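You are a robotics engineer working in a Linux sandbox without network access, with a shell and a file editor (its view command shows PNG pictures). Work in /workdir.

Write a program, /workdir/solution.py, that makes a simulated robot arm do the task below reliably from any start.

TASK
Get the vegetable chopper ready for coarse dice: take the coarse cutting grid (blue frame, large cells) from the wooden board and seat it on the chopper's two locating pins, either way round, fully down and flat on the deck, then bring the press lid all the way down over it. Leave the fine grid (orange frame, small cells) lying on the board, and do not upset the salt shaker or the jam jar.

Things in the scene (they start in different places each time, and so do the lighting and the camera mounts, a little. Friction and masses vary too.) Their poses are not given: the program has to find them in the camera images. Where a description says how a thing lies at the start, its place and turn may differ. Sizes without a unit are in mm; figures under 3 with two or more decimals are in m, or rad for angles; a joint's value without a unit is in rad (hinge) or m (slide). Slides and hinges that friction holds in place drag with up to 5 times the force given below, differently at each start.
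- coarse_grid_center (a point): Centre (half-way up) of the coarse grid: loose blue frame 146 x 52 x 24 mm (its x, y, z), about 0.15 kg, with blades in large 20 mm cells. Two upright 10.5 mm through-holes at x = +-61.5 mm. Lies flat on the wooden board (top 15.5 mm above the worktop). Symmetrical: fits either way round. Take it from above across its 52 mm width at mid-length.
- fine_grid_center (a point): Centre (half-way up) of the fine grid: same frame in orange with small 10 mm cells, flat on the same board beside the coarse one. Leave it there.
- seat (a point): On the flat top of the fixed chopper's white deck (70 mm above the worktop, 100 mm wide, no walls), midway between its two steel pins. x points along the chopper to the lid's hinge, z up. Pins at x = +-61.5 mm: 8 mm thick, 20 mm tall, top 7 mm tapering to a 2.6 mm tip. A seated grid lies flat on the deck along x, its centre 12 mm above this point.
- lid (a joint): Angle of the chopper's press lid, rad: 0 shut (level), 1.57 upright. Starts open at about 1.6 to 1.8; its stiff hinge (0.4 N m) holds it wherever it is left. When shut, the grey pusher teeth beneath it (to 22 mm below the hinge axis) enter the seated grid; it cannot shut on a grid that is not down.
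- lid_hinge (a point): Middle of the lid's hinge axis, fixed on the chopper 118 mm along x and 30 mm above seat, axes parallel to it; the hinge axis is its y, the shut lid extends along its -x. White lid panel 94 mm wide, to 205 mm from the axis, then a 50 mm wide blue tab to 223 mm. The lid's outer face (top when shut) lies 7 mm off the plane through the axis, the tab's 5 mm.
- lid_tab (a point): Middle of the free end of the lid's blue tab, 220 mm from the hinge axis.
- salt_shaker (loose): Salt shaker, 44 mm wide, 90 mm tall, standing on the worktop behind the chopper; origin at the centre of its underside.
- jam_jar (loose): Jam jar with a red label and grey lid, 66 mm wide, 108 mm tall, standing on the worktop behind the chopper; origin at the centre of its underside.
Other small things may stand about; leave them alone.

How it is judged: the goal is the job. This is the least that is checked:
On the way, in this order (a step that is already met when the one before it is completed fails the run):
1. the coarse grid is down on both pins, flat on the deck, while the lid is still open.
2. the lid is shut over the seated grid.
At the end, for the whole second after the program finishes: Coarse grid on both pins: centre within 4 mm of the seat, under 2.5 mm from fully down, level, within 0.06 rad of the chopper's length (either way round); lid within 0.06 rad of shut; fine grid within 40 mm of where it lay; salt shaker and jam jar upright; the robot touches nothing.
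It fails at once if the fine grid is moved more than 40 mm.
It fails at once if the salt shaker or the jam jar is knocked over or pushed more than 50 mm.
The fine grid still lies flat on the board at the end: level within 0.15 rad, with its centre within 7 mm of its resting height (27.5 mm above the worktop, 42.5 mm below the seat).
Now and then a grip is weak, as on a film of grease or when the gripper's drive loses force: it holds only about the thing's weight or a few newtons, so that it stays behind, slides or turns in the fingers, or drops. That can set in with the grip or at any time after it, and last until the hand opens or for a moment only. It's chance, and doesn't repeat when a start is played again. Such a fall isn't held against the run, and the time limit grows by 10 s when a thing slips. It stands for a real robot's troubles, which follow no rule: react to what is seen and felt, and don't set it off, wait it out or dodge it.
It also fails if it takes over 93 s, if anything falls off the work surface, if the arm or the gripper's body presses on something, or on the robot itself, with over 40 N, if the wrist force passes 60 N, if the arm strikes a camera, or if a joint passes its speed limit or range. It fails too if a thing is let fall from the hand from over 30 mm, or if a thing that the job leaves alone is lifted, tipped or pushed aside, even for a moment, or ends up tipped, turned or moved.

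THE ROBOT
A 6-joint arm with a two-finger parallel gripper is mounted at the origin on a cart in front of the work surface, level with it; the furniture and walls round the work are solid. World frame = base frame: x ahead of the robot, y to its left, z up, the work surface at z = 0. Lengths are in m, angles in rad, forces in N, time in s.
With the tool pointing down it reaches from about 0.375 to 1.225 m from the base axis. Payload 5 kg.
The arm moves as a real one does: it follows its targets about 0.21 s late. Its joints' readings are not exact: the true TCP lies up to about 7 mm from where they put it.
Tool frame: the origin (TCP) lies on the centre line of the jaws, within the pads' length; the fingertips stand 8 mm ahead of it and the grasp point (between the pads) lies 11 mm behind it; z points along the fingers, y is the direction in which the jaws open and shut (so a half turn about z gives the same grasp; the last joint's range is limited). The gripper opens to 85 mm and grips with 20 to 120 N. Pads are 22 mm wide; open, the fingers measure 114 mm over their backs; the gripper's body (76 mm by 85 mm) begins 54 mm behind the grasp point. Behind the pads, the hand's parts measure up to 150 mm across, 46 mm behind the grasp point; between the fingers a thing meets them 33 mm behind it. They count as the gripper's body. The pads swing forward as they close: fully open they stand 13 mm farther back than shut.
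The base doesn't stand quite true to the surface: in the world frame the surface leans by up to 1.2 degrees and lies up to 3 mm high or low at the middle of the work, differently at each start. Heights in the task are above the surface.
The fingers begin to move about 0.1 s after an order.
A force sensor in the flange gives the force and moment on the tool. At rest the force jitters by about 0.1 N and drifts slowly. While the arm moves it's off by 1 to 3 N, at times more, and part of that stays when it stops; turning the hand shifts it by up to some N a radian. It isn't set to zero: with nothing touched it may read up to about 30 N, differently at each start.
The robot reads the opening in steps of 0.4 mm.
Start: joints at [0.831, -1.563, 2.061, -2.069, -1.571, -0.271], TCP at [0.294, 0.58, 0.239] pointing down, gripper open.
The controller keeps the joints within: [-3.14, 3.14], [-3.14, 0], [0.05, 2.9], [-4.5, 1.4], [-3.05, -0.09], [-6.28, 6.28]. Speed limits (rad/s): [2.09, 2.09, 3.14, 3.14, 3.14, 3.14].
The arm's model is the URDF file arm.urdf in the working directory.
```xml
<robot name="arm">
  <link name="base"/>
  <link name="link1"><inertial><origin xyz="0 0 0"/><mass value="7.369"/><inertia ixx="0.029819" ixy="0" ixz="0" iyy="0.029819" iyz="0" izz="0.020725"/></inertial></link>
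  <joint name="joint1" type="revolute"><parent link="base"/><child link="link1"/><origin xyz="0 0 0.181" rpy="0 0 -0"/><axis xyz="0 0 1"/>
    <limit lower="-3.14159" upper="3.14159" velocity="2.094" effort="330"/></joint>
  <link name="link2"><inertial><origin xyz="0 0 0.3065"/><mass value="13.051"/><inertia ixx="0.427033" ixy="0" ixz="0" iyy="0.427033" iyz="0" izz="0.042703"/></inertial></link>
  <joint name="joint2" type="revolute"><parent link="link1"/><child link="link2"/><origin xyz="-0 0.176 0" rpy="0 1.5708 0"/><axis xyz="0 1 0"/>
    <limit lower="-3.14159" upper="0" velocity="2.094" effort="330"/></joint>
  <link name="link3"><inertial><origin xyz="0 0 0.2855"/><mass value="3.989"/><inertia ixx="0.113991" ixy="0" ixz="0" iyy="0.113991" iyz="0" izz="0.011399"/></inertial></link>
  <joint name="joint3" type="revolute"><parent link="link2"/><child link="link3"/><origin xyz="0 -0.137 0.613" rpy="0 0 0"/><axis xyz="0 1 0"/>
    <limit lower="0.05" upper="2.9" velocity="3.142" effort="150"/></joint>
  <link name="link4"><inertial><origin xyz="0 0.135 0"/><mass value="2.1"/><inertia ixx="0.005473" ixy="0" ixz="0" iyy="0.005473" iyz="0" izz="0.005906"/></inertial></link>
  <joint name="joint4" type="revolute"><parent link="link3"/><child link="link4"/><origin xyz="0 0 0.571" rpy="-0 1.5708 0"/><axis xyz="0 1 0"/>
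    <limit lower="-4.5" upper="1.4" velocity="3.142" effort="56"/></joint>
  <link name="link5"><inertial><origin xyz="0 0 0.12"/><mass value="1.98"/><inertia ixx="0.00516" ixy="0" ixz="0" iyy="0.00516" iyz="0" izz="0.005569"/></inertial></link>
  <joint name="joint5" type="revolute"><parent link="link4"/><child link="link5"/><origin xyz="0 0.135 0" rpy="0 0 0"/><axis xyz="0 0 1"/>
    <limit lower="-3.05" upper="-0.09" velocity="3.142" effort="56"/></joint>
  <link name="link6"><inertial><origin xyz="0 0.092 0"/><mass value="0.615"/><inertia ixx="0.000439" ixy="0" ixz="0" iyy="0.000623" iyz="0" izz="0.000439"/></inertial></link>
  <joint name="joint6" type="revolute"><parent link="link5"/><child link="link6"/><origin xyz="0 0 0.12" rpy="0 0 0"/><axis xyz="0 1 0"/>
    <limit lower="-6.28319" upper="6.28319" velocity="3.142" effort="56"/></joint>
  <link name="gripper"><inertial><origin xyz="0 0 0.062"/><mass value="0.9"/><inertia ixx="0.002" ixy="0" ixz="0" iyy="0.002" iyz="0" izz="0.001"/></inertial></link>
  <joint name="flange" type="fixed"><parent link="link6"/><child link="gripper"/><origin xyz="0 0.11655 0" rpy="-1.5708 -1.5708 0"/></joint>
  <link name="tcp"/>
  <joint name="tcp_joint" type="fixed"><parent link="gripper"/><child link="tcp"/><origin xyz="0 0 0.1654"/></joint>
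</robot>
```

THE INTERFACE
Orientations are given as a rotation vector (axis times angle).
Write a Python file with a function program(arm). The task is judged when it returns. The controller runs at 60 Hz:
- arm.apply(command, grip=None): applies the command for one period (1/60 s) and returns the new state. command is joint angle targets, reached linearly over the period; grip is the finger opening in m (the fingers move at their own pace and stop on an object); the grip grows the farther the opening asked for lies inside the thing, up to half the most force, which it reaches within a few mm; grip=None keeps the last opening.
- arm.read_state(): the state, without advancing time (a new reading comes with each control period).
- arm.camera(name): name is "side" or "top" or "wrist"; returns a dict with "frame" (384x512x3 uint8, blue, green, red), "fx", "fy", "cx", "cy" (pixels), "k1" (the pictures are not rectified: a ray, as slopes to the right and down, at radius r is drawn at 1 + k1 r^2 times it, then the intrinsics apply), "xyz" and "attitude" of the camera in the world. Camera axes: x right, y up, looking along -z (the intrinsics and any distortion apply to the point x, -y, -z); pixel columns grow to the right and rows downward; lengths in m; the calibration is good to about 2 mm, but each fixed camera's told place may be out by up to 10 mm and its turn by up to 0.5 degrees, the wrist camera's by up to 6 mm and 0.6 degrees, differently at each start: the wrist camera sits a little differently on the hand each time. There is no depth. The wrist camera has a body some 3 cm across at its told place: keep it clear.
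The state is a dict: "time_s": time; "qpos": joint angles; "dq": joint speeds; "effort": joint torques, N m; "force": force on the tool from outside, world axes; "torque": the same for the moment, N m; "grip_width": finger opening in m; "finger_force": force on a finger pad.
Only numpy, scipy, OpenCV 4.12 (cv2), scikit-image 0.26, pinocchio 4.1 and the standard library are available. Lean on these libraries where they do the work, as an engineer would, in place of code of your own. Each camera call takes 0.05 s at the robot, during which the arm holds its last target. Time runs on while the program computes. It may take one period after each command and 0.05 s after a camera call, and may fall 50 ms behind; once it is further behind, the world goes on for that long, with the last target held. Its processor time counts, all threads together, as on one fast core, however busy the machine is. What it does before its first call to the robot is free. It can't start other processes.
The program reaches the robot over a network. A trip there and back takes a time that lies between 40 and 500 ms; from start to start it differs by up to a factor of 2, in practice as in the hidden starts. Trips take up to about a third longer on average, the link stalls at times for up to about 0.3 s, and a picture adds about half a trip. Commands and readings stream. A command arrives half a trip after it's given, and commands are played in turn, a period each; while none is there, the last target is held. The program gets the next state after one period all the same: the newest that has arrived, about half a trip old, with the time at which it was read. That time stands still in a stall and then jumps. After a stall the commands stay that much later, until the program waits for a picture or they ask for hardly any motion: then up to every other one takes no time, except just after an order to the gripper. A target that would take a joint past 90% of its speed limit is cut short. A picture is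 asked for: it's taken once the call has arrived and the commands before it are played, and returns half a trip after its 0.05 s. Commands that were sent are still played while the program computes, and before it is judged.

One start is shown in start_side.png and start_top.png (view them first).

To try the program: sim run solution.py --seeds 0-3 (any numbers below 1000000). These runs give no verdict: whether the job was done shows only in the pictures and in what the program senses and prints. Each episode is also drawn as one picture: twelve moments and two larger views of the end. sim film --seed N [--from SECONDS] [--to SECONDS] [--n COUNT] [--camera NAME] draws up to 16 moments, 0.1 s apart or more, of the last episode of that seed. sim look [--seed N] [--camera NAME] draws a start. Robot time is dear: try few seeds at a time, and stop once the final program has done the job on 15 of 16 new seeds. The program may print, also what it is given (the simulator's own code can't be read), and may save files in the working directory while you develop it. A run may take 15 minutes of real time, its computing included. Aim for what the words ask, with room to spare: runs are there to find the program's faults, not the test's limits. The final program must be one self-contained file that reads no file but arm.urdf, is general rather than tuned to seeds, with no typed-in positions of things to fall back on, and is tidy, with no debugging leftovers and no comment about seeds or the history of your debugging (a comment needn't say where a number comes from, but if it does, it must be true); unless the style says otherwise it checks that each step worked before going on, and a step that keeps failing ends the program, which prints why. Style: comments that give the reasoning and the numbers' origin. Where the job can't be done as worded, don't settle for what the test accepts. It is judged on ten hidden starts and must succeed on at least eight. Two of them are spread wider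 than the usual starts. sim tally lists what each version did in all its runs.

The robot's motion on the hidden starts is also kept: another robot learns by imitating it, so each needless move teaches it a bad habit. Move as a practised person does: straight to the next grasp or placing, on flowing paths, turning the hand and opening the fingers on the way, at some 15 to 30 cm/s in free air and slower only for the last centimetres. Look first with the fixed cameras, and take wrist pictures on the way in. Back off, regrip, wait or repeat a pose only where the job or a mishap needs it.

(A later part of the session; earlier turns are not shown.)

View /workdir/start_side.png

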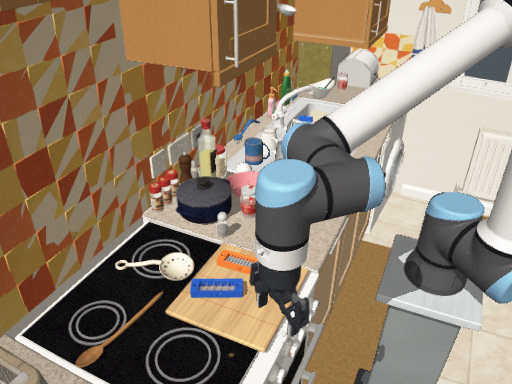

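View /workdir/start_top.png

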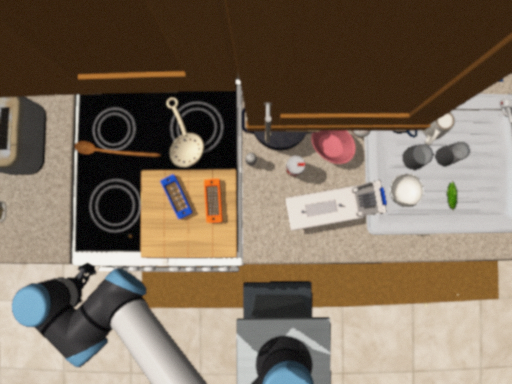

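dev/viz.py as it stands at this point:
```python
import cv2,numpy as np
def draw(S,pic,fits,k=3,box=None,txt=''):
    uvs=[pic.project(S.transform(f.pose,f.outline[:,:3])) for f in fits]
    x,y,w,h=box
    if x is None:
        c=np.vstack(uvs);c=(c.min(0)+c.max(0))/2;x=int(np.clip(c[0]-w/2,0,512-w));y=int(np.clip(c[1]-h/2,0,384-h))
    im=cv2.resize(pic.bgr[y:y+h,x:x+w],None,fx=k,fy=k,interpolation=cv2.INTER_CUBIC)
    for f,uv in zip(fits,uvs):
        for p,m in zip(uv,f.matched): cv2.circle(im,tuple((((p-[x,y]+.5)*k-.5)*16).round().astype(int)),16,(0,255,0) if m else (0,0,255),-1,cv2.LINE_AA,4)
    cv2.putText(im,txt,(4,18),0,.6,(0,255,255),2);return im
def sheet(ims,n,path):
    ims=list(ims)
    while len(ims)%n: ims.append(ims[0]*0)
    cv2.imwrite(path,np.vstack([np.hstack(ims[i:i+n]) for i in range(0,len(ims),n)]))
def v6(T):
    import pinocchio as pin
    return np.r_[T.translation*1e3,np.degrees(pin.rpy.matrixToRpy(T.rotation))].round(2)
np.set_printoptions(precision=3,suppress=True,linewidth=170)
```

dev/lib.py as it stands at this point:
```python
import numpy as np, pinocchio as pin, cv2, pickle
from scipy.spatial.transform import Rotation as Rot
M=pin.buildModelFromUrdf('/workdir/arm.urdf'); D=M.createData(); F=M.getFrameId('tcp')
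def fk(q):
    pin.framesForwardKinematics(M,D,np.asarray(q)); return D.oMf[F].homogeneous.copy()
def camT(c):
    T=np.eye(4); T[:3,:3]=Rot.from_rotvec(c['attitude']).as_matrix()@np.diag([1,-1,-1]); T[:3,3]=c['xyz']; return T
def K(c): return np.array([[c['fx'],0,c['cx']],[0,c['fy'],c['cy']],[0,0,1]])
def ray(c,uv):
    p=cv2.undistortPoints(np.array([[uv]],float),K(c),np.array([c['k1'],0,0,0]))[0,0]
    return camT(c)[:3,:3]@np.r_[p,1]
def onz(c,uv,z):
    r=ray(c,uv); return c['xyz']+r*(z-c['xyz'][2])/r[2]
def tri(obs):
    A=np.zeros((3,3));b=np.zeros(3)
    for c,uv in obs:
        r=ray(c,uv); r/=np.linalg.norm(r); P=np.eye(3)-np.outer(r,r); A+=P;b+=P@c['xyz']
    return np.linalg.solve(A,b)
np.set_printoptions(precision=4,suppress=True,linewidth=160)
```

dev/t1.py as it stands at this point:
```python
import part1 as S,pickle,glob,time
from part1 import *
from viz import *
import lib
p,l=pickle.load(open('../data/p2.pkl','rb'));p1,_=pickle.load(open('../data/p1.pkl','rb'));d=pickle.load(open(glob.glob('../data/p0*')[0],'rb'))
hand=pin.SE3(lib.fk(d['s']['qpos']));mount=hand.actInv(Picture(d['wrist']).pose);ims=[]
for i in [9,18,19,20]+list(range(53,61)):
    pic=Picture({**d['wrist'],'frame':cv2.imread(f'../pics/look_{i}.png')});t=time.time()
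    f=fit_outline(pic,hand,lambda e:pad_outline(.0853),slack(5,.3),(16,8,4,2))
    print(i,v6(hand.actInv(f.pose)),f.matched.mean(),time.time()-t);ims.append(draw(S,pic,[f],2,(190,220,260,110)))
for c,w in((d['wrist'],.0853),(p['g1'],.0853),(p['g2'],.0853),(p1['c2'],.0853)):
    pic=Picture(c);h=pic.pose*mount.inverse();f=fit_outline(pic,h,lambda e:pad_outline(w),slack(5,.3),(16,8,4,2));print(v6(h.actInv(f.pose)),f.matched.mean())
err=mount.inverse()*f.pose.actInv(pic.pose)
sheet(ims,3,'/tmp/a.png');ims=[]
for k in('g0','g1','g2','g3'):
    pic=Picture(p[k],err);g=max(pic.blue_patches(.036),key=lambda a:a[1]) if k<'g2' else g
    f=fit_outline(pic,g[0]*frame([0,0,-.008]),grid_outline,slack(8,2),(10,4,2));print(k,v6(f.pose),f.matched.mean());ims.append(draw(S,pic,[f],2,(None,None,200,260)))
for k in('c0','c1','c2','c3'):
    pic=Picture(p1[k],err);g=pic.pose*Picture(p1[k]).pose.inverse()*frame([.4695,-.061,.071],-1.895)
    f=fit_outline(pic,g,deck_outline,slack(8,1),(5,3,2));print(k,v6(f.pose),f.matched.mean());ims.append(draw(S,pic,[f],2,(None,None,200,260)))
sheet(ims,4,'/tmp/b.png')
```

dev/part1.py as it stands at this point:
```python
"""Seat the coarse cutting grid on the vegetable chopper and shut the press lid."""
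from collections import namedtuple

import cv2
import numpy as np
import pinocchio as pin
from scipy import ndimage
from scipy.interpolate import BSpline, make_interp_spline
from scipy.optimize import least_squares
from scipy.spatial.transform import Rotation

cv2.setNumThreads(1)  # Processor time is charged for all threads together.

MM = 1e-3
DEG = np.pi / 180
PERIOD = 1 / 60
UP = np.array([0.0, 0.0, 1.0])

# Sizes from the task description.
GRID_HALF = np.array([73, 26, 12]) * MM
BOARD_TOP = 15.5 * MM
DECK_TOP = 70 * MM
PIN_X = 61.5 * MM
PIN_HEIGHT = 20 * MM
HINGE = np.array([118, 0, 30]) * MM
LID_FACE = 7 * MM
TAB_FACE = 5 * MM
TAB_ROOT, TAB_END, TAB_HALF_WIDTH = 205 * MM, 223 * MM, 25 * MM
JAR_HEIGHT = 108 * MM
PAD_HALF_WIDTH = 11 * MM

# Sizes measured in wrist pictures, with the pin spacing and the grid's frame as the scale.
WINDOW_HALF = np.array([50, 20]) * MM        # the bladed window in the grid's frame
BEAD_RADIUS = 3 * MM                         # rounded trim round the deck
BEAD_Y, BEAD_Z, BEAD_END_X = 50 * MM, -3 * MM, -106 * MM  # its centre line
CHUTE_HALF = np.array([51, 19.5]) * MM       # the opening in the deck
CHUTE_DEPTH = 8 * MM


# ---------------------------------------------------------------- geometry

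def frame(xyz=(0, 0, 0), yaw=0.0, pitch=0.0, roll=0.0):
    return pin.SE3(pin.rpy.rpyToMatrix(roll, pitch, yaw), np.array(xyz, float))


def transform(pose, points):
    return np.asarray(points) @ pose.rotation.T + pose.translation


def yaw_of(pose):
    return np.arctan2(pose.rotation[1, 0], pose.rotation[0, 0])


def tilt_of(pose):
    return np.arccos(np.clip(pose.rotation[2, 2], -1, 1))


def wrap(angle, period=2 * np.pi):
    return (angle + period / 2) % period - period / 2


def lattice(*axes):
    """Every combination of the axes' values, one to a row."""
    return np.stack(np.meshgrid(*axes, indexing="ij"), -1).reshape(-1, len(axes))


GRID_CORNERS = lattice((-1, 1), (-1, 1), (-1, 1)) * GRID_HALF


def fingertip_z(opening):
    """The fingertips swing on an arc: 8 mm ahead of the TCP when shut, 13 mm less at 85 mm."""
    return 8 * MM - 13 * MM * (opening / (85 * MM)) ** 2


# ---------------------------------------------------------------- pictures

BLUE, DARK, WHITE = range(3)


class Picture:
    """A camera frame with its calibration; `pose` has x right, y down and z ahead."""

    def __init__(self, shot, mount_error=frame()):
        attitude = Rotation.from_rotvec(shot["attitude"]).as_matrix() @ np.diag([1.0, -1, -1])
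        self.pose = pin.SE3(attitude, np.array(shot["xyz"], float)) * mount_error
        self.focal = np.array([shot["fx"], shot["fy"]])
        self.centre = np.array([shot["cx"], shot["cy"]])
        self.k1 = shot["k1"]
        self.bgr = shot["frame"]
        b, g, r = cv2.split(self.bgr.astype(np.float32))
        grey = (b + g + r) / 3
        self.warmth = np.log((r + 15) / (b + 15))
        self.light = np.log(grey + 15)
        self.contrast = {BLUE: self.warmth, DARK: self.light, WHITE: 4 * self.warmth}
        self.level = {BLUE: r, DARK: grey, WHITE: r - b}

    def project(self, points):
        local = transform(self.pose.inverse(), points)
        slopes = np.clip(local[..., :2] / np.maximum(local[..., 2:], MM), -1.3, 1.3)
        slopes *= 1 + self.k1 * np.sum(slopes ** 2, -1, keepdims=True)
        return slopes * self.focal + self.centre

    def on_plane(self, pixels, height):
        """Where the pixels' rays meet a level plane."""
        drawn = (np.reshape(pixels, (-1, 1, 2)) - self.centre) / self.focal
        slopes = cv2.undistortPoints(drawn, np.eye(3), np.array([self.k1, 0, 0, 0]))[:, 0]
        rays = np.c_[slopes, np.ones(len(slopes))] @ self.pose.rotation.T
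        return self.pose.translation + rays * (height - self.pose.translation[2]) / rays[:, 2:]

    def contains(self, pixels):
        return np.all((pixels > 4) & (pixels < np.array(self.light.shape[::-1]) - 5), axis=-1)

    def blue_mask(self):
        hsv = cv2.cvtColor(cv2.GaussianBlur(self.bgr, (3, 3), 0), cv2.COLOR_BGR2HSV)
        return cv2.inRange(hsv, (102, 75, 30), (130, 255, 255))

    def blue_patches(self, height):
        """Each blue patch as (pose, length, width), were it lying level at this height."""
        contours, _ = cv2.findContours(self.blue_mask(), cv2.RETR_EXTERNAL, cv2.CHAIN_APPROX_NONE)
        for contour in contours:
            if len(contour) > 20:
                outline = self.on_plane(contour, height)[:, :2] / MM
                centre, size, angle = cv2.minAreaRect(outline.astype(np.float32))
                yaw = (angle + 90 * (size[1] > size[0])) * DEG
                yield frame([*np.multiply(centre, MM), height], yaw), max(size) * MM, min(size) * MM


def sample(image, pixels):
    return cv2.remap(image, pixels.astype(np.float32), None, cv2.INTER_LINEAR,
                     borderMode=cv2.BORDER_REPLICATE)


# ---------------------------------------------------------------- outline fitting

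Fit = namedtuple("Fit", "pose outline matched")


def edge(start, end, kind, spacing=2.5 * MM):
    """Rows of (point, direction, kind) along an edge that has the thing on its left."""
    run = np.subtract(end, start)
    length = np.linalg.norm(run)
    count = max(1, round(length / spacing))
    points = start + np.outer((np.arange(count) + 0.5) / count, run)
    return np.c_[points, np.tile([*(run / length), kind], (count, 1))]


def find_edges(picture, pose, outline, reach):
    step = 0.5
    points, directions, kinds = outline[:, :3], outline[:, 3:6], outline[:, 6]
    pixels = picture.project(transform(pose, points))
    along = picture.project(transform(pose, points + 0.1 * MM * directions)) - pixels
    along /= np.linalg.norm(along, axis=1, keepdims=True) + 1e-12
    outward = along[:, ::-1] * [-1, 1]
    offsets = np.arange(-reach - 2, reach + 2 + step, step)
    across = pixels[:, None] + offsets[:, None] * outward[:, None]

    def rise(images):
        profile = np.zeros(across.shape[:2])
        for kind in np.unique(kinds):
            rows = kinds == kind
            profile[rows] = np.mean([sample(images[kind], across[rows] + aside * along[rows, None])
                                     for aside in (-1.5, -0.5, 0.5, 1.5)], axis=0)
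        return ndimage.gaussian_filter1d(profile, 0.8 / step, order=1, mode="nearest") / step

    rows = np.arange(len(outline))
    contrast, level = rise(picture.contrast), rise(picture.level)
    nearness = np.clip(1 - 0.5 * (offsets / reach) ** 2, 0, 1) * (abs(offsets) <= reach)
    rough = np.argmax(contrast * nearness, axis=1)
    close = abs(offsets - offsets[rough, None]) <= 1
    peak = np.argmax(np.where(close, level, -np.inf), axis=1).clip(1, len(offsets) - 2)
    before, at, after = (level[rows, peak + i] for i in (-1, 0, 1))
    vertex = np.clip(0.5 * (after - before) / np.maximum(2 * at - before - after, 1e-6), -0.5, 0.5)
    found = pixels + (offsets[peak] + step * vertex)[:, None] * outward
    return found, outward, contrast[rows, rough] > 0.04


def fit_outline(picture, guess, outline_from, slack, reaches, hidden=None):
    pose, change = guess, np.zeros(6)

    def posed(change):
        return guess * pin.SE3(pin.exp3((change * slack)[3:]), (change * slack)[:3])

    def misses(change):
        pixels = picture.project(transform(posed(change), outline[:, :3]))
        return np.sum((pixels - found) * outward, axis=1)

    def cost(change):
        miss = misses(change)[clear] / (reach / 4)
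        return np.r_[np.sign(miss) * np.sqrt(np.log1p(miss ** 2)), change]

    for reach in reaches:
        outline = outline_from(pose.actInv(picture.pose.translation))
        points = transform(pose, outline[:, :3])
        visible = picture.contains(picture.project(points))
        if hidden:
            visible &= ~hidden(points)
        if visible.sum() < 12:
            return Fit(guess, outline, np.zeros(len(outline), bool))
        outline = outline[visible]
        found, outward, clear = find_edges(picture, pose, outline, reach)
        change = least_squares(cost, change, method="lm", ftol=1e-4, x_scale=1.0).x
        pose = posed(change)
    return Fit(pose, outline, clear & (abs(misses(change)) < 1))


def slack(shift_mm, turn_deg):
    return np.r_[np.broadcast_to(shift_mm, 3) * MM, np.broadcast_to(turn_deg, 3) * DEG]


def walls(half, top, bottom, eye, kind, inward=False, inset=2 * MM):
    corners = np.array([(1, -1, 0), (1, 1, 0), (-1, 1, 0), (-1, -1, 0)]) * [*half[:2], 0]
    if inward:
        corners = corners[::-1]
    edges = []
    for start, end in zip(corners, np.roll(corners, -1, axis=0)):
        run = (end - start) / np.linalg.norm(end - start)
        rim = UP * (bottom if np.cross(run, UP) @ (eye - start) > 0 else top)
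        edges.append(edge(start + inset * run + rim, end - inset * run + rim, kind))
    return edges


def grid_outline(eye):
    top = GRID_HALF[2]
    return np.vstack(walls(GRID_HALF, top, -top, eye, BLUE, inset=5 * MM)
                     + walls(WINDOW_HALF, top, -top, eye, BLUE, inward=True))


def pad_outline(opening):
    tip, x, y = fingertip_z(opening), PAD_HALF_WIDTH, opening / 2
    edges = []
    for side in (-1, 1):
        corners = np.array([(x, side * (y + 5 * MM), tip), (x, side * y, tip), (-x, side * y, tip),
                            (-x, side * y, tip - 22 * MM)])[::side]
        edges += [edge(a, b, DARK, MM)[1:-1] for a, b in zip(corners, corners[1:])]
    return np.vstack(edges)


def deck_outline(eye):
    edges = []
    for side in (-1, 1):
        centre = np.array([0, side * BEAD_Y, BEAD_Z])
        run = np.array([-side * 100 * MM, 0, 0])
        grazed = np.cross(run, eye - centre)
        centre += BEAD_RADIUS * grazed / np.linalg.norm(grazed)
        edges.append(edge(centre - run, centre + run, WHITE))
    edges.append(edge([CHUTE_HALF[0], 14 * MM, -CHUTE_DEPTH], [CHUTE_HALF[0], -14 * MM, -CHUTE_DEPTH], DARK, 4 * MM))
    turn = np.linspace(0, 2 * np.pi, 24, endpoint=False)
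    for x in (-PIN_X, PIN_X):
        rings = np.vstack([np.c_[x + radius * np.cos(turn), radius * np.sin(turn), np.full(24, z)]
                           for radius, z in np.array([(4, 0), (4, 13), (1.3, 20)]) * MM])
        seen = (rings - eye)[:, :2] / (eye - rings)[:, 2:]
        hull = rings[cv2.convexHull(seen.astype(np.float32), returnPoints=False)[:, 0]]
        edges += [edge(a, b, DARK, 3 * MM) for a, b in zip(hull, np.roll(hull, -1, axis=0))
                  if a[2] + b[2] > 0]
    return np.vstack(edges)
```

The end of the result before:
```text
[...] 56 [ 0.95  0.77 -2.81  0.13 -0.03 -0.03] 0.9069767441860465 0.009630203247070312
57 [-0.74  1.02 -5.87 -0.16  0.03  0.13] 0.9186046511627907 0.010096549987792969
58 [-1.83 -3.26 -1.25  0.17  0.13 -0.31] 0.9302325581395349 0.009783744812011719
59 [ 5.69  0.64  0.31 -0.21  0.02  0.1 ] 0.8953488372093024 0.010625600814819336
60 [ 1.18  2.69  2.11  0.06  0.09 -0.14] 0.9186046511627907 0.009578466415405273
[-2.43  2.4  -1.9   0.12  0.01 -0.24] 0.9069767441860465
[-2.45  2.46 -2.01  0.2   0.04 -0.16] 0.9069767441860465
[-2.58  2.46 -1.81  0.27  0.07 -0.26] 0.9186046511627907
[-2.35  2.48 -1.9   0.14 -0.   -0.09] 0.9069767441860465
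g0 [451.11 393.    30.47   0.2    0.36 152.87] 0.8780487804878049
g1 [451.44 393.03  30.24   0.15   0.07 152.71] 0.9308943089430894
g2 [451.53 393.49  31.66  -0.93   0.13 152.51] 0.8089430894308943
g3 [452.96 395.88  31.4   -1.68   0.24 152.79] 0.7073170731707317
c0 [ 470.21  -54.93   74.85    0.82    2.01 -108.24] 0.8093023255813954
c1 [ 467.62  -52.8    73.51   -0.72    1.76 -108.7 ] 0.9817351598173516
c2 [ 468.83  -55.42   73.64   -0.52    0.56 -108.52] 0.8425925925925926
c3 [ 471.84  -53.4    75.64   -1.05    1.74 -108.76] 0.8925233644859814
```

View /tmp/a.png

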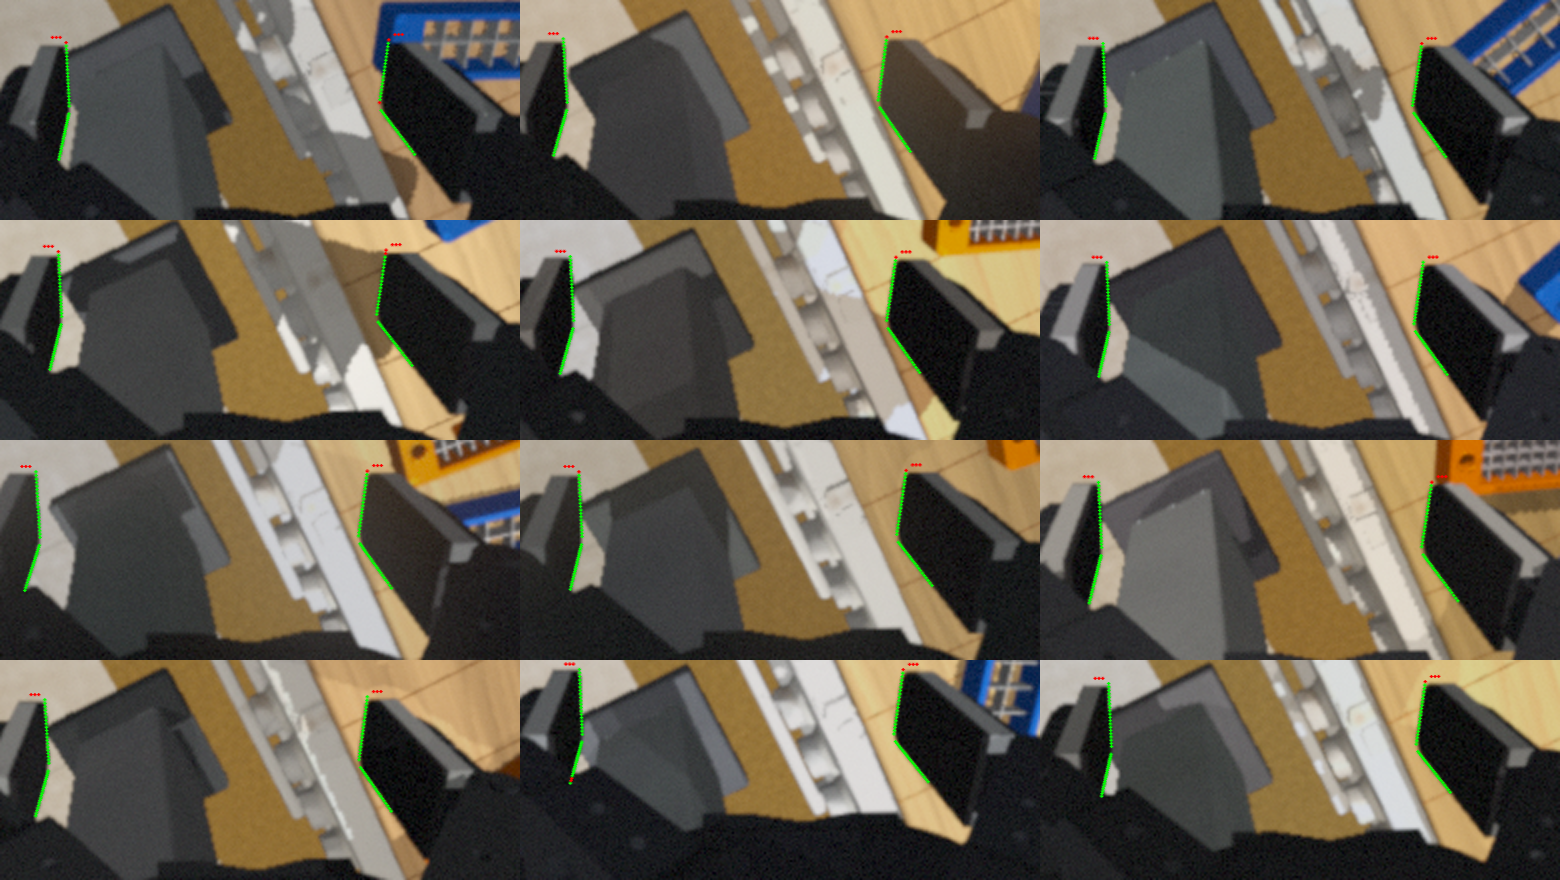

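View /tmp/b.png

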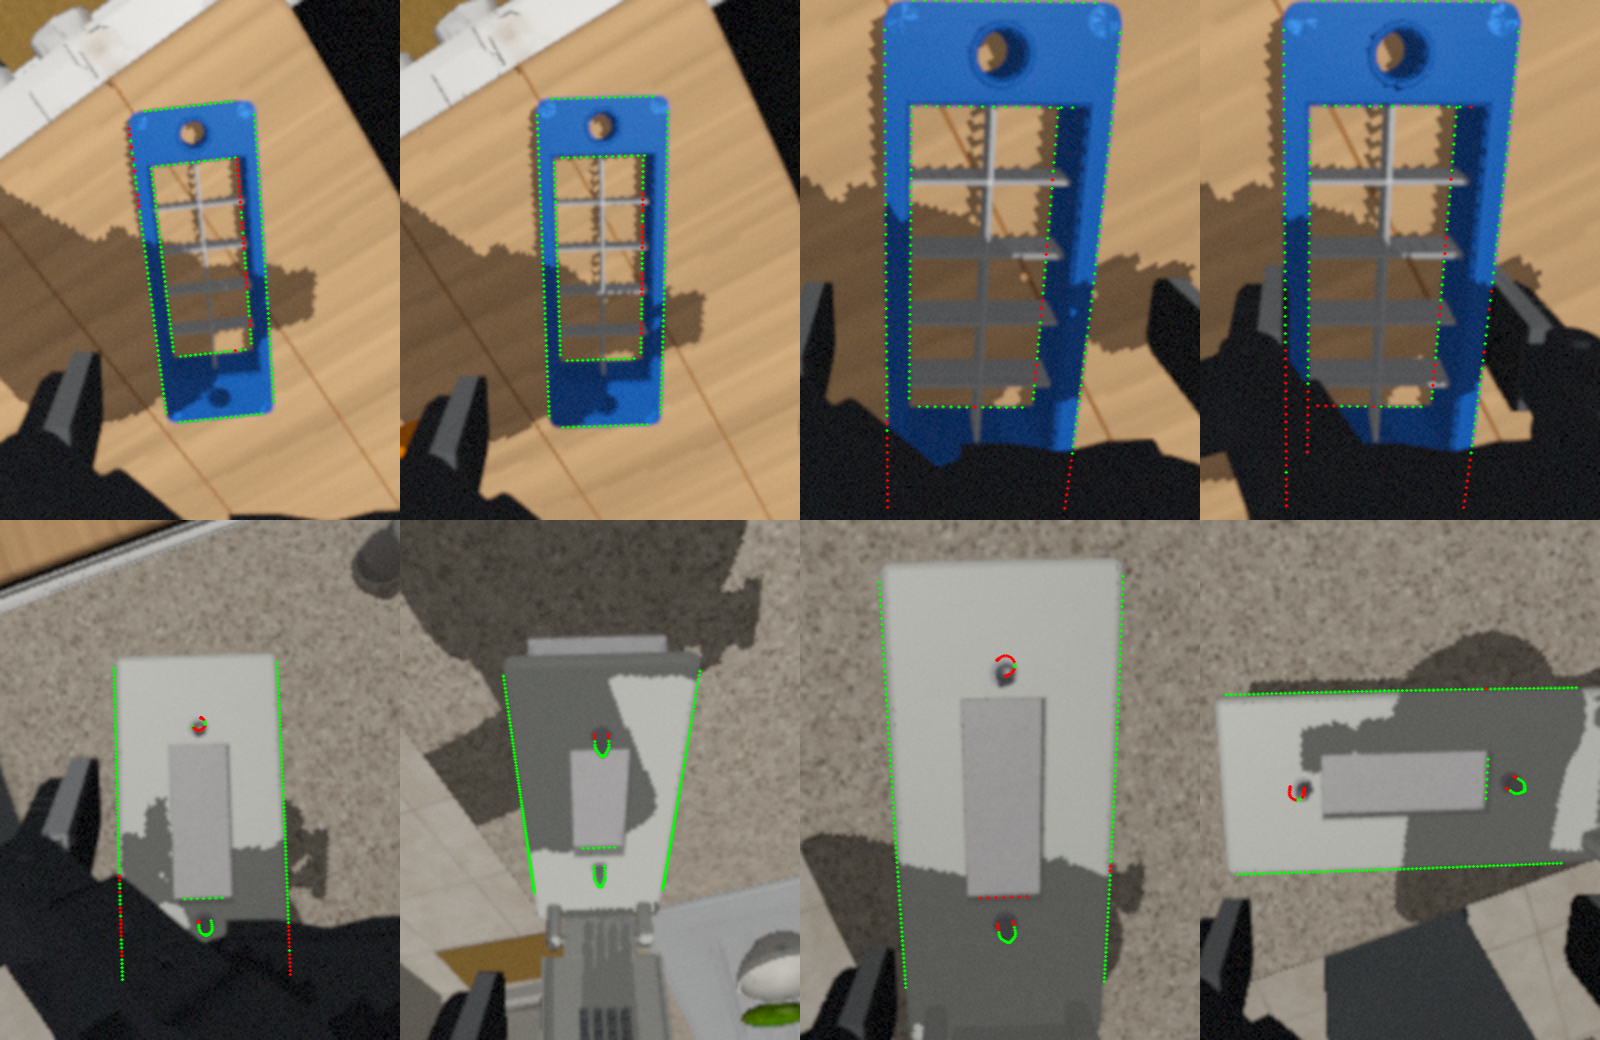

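```bash
cd /workdir/dev; sed -i 's/tip, x, y = fingertip_z(opening), PAD_HALF_WIDTH, opening \/ 2/tip, x, y = fingertip_z(opening), 10 * MM, opening \/ 2/' part1.py
cat > t2.py <<'E'
import part1 as S,pickle,glob,time
from part1 import *
from viz import *
import lib
p,l=pickle.load(open('../data/p2.pkl','rb'));p1,_=pickle.load(open('../data/p1.pkl','rb'));d=pickle.load(open(glob.glob('../data/p0*')[0],'rb'))
hand=pin.SE3(lib.fk(d['s']['qpos']));pic=Picture(d['wrist']);mount=hand.actInv(pic.pose)
f=fit_outline(pic,hand,lambda e:pad_outline(.0853),slack(5,.01),(16,8,4,2));print(v6(hand.actInv(f.pose)),f.matched.mean())
err=mount.inverse()*f.pose.actInv(pic.pose)
for r in(3,3.5,4,4.5,5):
  S.BEAD_RADIUS=r*MM;S.BEAD_Z=-4*MM;ims=[]
  for k in('c0','c1','c2','c3'):
    pic=Picture(p1[k],err);g=pic.pose*Picture(p1[k]).pose.inverse()*frame([.4695,-.061,.071],-1.895)
    f=fit_outline(pic,g,deck_outline,slack(8,(.2,.1,1)),(5,4,3));print(r,k,v6(f.pose),f.matched.mean());ims.append(draw(S,pic,[f],3,(None,None,200,230)))
  if r==4:
    sheet(ims,2,'/tmp/b.png')
pic=Picture(p1['c2'])
for rows in(slice(100,104),slice(230,236)):
  for cols in(slice(214,234),slice(322,342)):
    print(pic.bgr[rows,cols].mean(0).T.round().astype(int))
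E
python3 t2.py
```

View /tmp/b.png

```text
[-3.35  2.48 -1.83  0.   -0.   -0.  ] 0.9390243902439024
3 c0 [ 470.68  -52.84   77.59    0.01    0.04 -108.35] 0.7655502392344498
3 c1 [ 466.97  -52.41   74.22   -0.1     0.1  -108.82] 0.8995433789954338
3 c2 [ 468.98  -53.64   74.67   -0.07    0.06 -108.44] 0.8511627906976744
3 c3 [ 473.32  -52.45   77.52   -0.18    0.09 -108.18] 0.8967136150234741
3.5 c0 [ 469.72  -56.52   73.58   -0.01    0.06 -108.31] 0.7222222222222222
3.5 c1 [ 466.44  -54.27   71.63   -0.11    0.1  -108.82] 0.9041095890410958
3.5 c2 [ 468.6   -55.34   72.     -0.09    0.08 -108.45] 0.8604651162790697
3.5 c3 [ 472.25  -53.36   74.54   -0.19    0.09 -108.2 ] 0.8685446009389671
4 c0 [ 470.13  -55.83   70.07    0.02    0.07 -108.3 ] 0.7962962962962963
4 c1 [ 465.91  -56.14   69.07   -0.12    0.1  -108.81] 0.91324200913242
4 c2 [ 468.36  -56.63   69.59   -0.16    0.08 -108.47] 0.9074074074074074
4 c3 [ 470.85  -54.87   71.12   -0.21    0.1  -108.2 ] 0.8873239436619719
4.5 c0 [ 469.92  -56.86   67.36   -0.02    0.05 -108.32] 0.7904761904761904
4.5 c1 [ 465.34  -58.07   66.55   -0.13    0.1  -108.81] 0.9360730593607306
4.5 c2 [ 468.34  -57.12   67.47   -0.2     0.06 -108.46] 0.8981481481481481
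4.5 c3 [ 469.92  -55.51   68.41   -0.17    0.1  -108.21] 0.9299065420560748
5 c0 [ 469.91  -57.3    64.84   -0.04    0.03 -108.33] 0.8476190476190476
5 c1 [ 464.75  -60.09   64.08   -0.14    0.08 -108.82] 0.9406392694063926
5 c2 [ 468.21  -57.87   65.22   -0.16    0.05 -108.45] 0.9027777777777778
5 c3 [ 469.3   -55.62   66.25   -0.05    0.09 -108.21] 0.9439252336448598
[[120 120 122 124 129 142 152 160 169 171 172 172 174 173 173 172 173 172 172 173]
 [132 134 134 135 138 147 158 166 174 177 178 178 179 179 178 178 178 177 177 178]
 [141 142 142 142 140 147 156 166 173 176 177 178 178 178 178 177 178 177 177 178]]
[[168 168 167 168 166 167 167 166 167 166 162 154 143 126 115 112 112 110 114 118]
 [173 173 173 173 172 173 173 172 173 172 168 160 148 133 126 125 124 123 126 131]
 [173 173 173 173 172 173 172 172 172 172 167 160 148 136 133 132 132 131 135 139]]
[[53 55 56 59 58 59 60 60 60 58 56 58 64 78 85 85 85 87 86 86]
 [60 61 63 66 65 66 67 66 68 65 63 64 71 82 88 90 89 90 89 90]
 [64 66 67 70 69 70 71 72 72 69 68 68 74 82 88 88 88 90 89 89]]
[[ 87  87  87  85  84  85  81  70  58  56  54  55  58  62  71  92 110 113 112 114]
 [ 90  90  91  90  88  89  84  76  65  62  62  63  64  68  80 103 122 126 125 127]
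 [ 90  90  90  89  87  89  84  77  69  66  66  68  69  73  85 110 130 134 133 135]]
```

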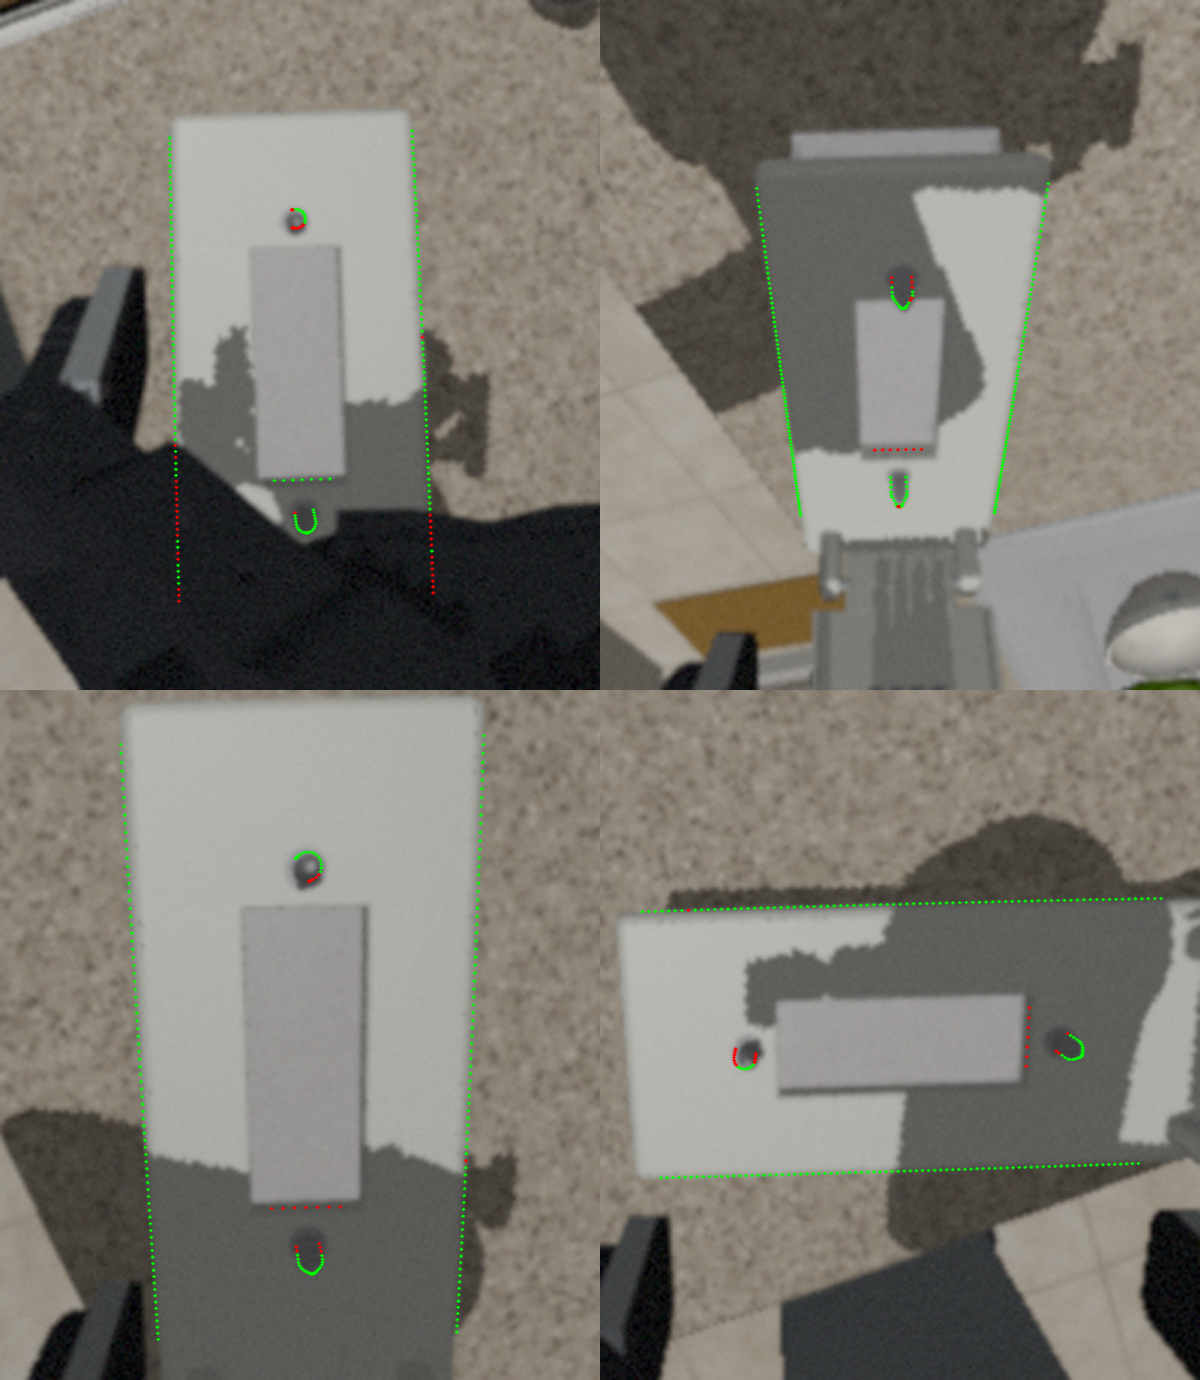

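```bash
cd /workdir/dev; python3 - <<'E'
s=open('part1.py').read()
s=s.replace("BEAD_RADIUS = 3 * MM ","BEAD_RADIUS = 4 * MM ").replace("50 * MM, -3 * MM, -106 * MM","50 * MM, -4 * MM, -106 * MM").replace("np.array([51, 19.5])","np.array([50, 20])")
s=s.replace('''        self.level = {''','''        self.open_view = np.pad(np.ones(np.subtract(grey.shape, 10), np.uint8), 5)
        self.level = {''')
a=s.index("    def contains"); b=s.index("    def blue_mask")
s=s[:a]+'''    def hide(self, points):
        """Mark what lies behind the convex body round these points as out of sight."""
        hull = cv2.convexHull(self.project(points).round().astype(np.int32))
        cv2.fillConvexPoly(self.open_view, hull, 0)
        cv2.polylines(self.open_view, [hull], True, 0, thickness=7)

    def sees(self, points):
        return sample(self.open_view, self.project(points)[None])[0] > 0

'''+s[b:]
s=s.replace(", reaches, hidden=None)",", reaches)").replace('''        points = transform(pose, outline[:, :3])
        visible = picture.contains(picture.project(points))
        if hidden:
            visible &= ~hidden(points)
''','''        visible = picture.sees(transform(pose, outline[:, :3]))
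''')
s+='''

def tab_outline(eye):
    corners = np.array([(-TAB_ROOT - 2 * MM, TAB_HALF_WIDTH, TAB_FACE), (-TAB_END, TAB_HALF_WIDTH, TAB_FACE),
                        (-TAB_END, -TAB_HALF_WIDTH, TAB_FACE), (-TAB_ROOT - 2 * MM, -TAB_HALF_WIDTH, TAB_FACE)])
    return np.vstack([edge(a, b, BLUE, MM)[3:-3] for a, b in zip(corners, corners[1:])])


def hand_parts(opening):
    gap, tip = opening / 2 / MM, fingertip_z(opening) / MM
    parts = [lattice((-38, 38), (-43, 43), (-65, -110))]
    for side in (-1, 1):
        pad = lattice((-11, 11), (gap, gap + 8), (tip, tip - 38))
        finger = lattice((-14, 14), (gap + 6, gap + 15), (tip - 18, tip - 45))
        links = np.vstack([lattice((-20, 20), (gap + 3, gap + 22), [tip - 38]),
                           lattice((-20, 20), [75], [-57]), lattice((-20, 20), (5, 75), [-90])])
        parts += [part * [1, side, 1] for part in (pad, finger, links)]
    return [part * MM for part in parts]


# ---------------------------------------------------------------- finding things

def deck_scores(picture, places, height, gap):
    side, end = BEAD_Y + BEAD_RADIUS, BEAD_END_X - BEAD_RADIUS
    rim = np.vstack([lattice(np.arange(-100, 101, 10) * MM, (-side, side), [BEAD_Z]),
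                     lattice([end], np.arange(-45, 46, 6) * MM, [BEAD_Z])])
    outward = np.where(rim[:, :1] == end, [-1, 0, 0], np.sign(rim) * [0, 1, 0])
    pins = lattice((-PIN_X, PIN_X), [0], [0.4 * PIN_HEIGHT])
    turns = Rotation.from_rotvec(places[:, 2:] * UP).as_matrix().transpose(0, 2, 1)
    origins = np.c_[places[:, :2], np.full(len(places), height)][:, None]
    inside, outside, pins = (picture.project(points @ turns + origins)
                             for points in (rim - gap * outward, rim + gap * outward, pins))
    pixel = (picture.pose.translation[2] - height) / picture.focal[0]
    blur = max(0.6, 1.5 * MM / pixel)
    warmth, light = (cv2.GaussianBlur(image, None, blur) for image in (picture.warmth, picture.light))
    disc = cv2.getStructuringElement(cv2.MORPH_ELLIPSE, (2 * round(7 * MM / pixel) + 3,) * 2)
    spots = cv2.morphologyEx(light, cv2.MORPH_BLACKHAT, disc) * picture.open_view
    steps = (np.tanh((sample(warmth, outside) - sample(warmth, inside)) / 0.1)
             + 0.5 * np.tanh(abs(sample(light, outside) - sample(light, inside)) / 0.2))
    seen = sample(picture.open_view, inside) * sample(picture.open_view, outside)
    return (np.sum(steps * seen, axis=1) / np.maximum(seen.sum(axis=1), 10)
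            + 0.2 * np.tanh(sample(spots, pins) / 0.25).sum(axis=1))


def lid_frame(seat, angle):
    return seat * frame(HINGE, pitch=angle)


def find_chopper(top):
    best = (0.0, None, None)
    for tab, length, width in top.blue_patches(DECK_TOP + HINGE[2] + TAB_ROOT):
        if not (35 * MM < length < 65 * MM and width < 25 * MM):
            continue
        turns = np.arange(-16, 17, 2) * DEG
        yaw, angle, aside = lattice(yaw_of(tab) + np.r_[turns - np.pi / 2, turns + np.pi / 2],
                                    np.arange(1.5, 1.95, 0.0125), np.array([-3, 0, 3]) * MM).T
        radius = (TAB_ROOT + TAB_END) / 2
        height = DECK_TOP + HINGE[2] + radius * np.sin(angle)
        tabs = top.on_plane(top.project(tab.translation), height[:, None])
        offset = np.c_[HINGE[0] - radius * np.cos(angle), aside, np.zeros(len(yaw))]
        seats = tabs - Rotation.from_rotvec(np.outer(yaw, UP)).apply(offset)
        scores = deck_scores(top, np.c_[seats[:, :2], yaw], DECK_TOP, gap=5 * MM)
        i = np.argmax(scores)
        if scores[i] > best[0]:
            best = (scores[i], frame([*seats[i, :2], DECK_TOP], wrap(yaw[i])), angle[i])
    return best


def spot_grid(top):
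    patches = [(abs(length - 2 * GRID_HALF[0]) + abs(width - 2 * GRID_HALF[1]), pose)
               for pose, length, width in top.blue_patches(BOARD_TOP + GRID_HALF[2])]
    misfit, pose = min(patches, key=lambda patch: patch[0], default=(np.inf, None))
    return pose if misfit < 35 * MM else None
'''
open('part1.py','w').write(s)
E
cat > t3.py <<'E'
import part1 as S,pickle,glob,time
from part1 import *
from viz import *
d=pickle.load(open(glob.glob('../data/p0*')[0],'rb'));ims=[]
for n,i in enumerate(list(range(10,18))+list(range(21,53))):
    pic=Picture({**d['top'],'frame':cv2.imread(f'../pics/look_{i}.png')});t=time.time()
    sc,seat,an=find_chopper(pic);g=spot_grid(pic)
    print(n,round(sc,2),v6(seat)[[0,1,5]],round(an,2),g and v6(g)[[0,1,5]],round(time.time()-t,2),[(round(a*1e3),round(b*1e3)) for _,a,b in pic.blue_patches(.0275)])
    o=np.vstack([lattice(np.arange(-.11,.11,.02),(-.054,.054),[-.004]),lattice([-.11],(-.03,0,.03),[0]),lattice((-PIN_X,PIN_X),[0],[.01])])
    ims.append(draw(S,pic,[Fit(seat,o,np.zeros(len(o)))],2,(None,None,130,90),str(n)))
sheet(ims,6,'/tmp/a.png')
E
python3 t3.py
```

View /tmp/a.png

```text
0 1.57 [ 473.68  -61.95 -108.94] 1.62 [461.06 393.87 151.28] 0.13 [(90, 24), (73, 17), (54, 10), (147, 53)]
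1 1.59 [ 521.14 -103.04  -72.09] 1.79 None 0.1 [(50, 41), (49, 25), (54, 12)]
2 1.66 [ 596.25  -82.01 -104.86] 1.72 [475.25 399.24  19.05] 0.05 [(39, 12), (142, 52), (54, 12)]
3 1.49 [ 540.47 -109.8   -85.45] 1.71 [307.61 525.87  67.38] 0.1 [(169, 124), (129, 40), (140, 137), (135, 50), (58, 48), (51, 3), (37, 0), (51, 12), (48, 48)]
4 1.5 [ 523.89 -107.03 -104.82] 1.79 [436.78 417.22  43.24] 0.1 [(58, 18), (146, 52), (57, 15)]
5 1.44 [452.94  27.62 -97.44] 1.8 None 0.15 [(51, 11), (49, 28), (49, 25)]
6 1.26 [507.77  44.8  -76.33] 1.79 [ 68.38 680.79 115.84] 0.17 [(166, 120), (146, 41), (41, 20), (146, 134), (135, 51), (49, 27), (49, 25), (52, 9)]
7 1.66 [511.95 -85.73 -94.63] 1.79 None 0.38 [(43, 17), (62, 37), (39, 28), (41, 27), (31, 9), (53, 30), (51, 6), (39, 20), (60, 22), (76, 33), (58, 22), (54, 14), (104, 52), (51, 28)]
8 1.55 [428.47 -88.14 -75.  ] 1.66 None 0.15 [(52, 11), (50, 23), (49, 23)]
9 1.61 [ 440.42 -113.25  -79.05] 1.76 None 0.16 [(55, 14), (50, 27), (50, 27)]
10 1.58 [ 521.42   -8.23 -103.03] 1.77 None 0.16 [(46, 20), (49, 9), (48, 23)]
11 1.54 [ 435.37    3.86 -108.72] 1.67 [523.13 373.35  19.53] 0.11 [(88, 24), (90, 20), (46, 22), (104, 36), (118, 46), (57, 13), (147, 53)]
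12 1.42 [ 509.81  -29.83 -104.53] 1.65 [15.82  8.03 74.86] 0.05 [(31, 14), (23, 18), (125, 46), (38, 19), (43, 29), (79, 32), (93, 24), (51, 38), (52, 10), (51, 31)]
13 1.67 [ 522.99 -102.63  -85.41] 1.76 None 0.19 [(55, 18), (42, 20), (49, 23), (52, 12), (49, 22)]
14 1.64 [459.12  17.75 -74.34] 1.77 None 0.09 [(51, 27), (74, 51), (53, 10)]
15 1.29 [496.62  21.45 -86.36] 1.66 None 0.1 [(51, 34), (51, 7), (50, 24)]
16 1.54 [566.57  10.41 -96.54] 1.74 None 0.14 [(34, 7), (50, 27), (51, 10), (49, 27)]
17 1.64 [596.06 -78.53 -94.82] 1.84 None 0.1 [(48, 10), (48, 20)]
18 1.6 [ 466.14  -12.83 -106.36] 1.75 None 0.1 [(50, 11), (85, 50), (49, 27)]
19 1.63 [ 504.38  -94.52 -103.94] 1.61 None 0.14 [(28, 10), (50, 10), (45, 19), (46, 25)]
20 1.53 [509.67  25.88 -87.59] 1.65 [619.65 296.56 105.17] 0.05 [(33, 15), (47, 7), (148, 53)]
21 1.6 [531.86 -18.25 -86.1 ] 1.65 [259.14 548.9   57.74] 0.11 [(162, 90), (48, 39), (58, 20), (35, 11), (137, 93), (130, 45), (51, 44), (51, 10), (85, 48)]
22 1.51 [487.04 -55.35 -85.29] 1.66 None 0.14 [(42, 22), (48, 15), (49, 18), (87, 50), (54, 11), (51, 50)]
23 1.49 [ 602.86  -78.99 -102.27] 1.65 [551.9  285.05 124.67] 0.05 [(146, 52), (53, 12)]
24 1.33 [501.23  34.49 -90.32] 1.64 [597.27 293.96 140.94] 0.19 [(169, 117), (51, 12), (62, 20), (43, 25), (139, 65), (66, 38), (51, 3), (144, 52)]
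25 1.52 [482.42  21.07 -96.34] 1.77 None 0.15 [(51, 10), (48, 25), (48, 28)]
26 1.55 [ 529.2  -126.04  -81.24] 1.7 [280.51 541.45  64.81] 0.11 [(166, 97), (150, 41), (26, 17), (33, 26), (140, 140), (136, 49), (52, 41), (46, 22), (53, 12)]
27 1.63 [561.17   4.17 -98.88] 1.79 [564.97 409.56  39.5 ] 0.1 [(44, 9), (52, 11), (143, 51)]
28 1.49 [ 590.01  -82.89 -107.46] 1.64 [468.78 342.21   5.54] 0.05 [(172, 110), (155, 44), (148, 143), (141, 53), (147, 52), (56, 11)]
29 1.65 [ 573.33 -117.65  -98.58] 1.77 None 0.15 [(49, 26), (52, 12), (44, 24)]
30 1.58 [462.38  12.01 -86.33] 1.69 [482.82 247.18   5.64] 0.05 [(169, 127), (147, 41), (139, 138), (133, 44), (47, 10), (142, 52)]
31 1.64 [550.22   7.77 -90.49] 1.67 None 0.21 [(53, 4), (51, 7), (51, 28), (50, 28)]
32 1.33 [435.    28.24 -97.41] 1.8 [525.4  393.86 171.5 ] 0.1 [(169, 103), (49, 13), (85, 26), (140, 99), (138, 51), (54, 12), (145, 53)]
33 1.28 [ 502.74   20.48 -100.49] 1.65 [456.81 390.89  60.7 ] 0.1 [(169, 86), (67, 38), (73, 24), (137, 115), (136, 55), (52, 11), (146, 52)]
34 1.53 [592.72 -50.61 -84.53] 1.65 None 0.14 [(48, 22), (48, 22), (49, 8)]
35 1.53 [553.27 -85.01 -72.13] 1.69 None 0.15 [(46, 26), (48, 25), (50, 10)]
36 1.69 [ 401.73 -155.63  -92.34] 1.79 None 0.15 [(51, 10), (46, 22), (46, 25)]
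37 1.48 [483.87  -2.85 -84.19] 1.64 None 0.21 [(20, 12), (42, 15), (53, 15), (52, 10), (48, 24), (45, 28)]
38 1.49 [440.15 -15.91 -84.58] 1.74 None 0.11 [(66, 64), (108, 53), (50, 21), (33, 8), (89, 29), (105, 42), (55, 12), (51, 50), (62, 50)]
39 1.5 [501.08 -33.35 -97.6 ] 1.64 None 0.26 [(34, 12), (30, 24), (72, 24), (63, 18), (81, 40), (99, 30), (74, 21), (52, 10), (48, 29), (52, 35)]
```

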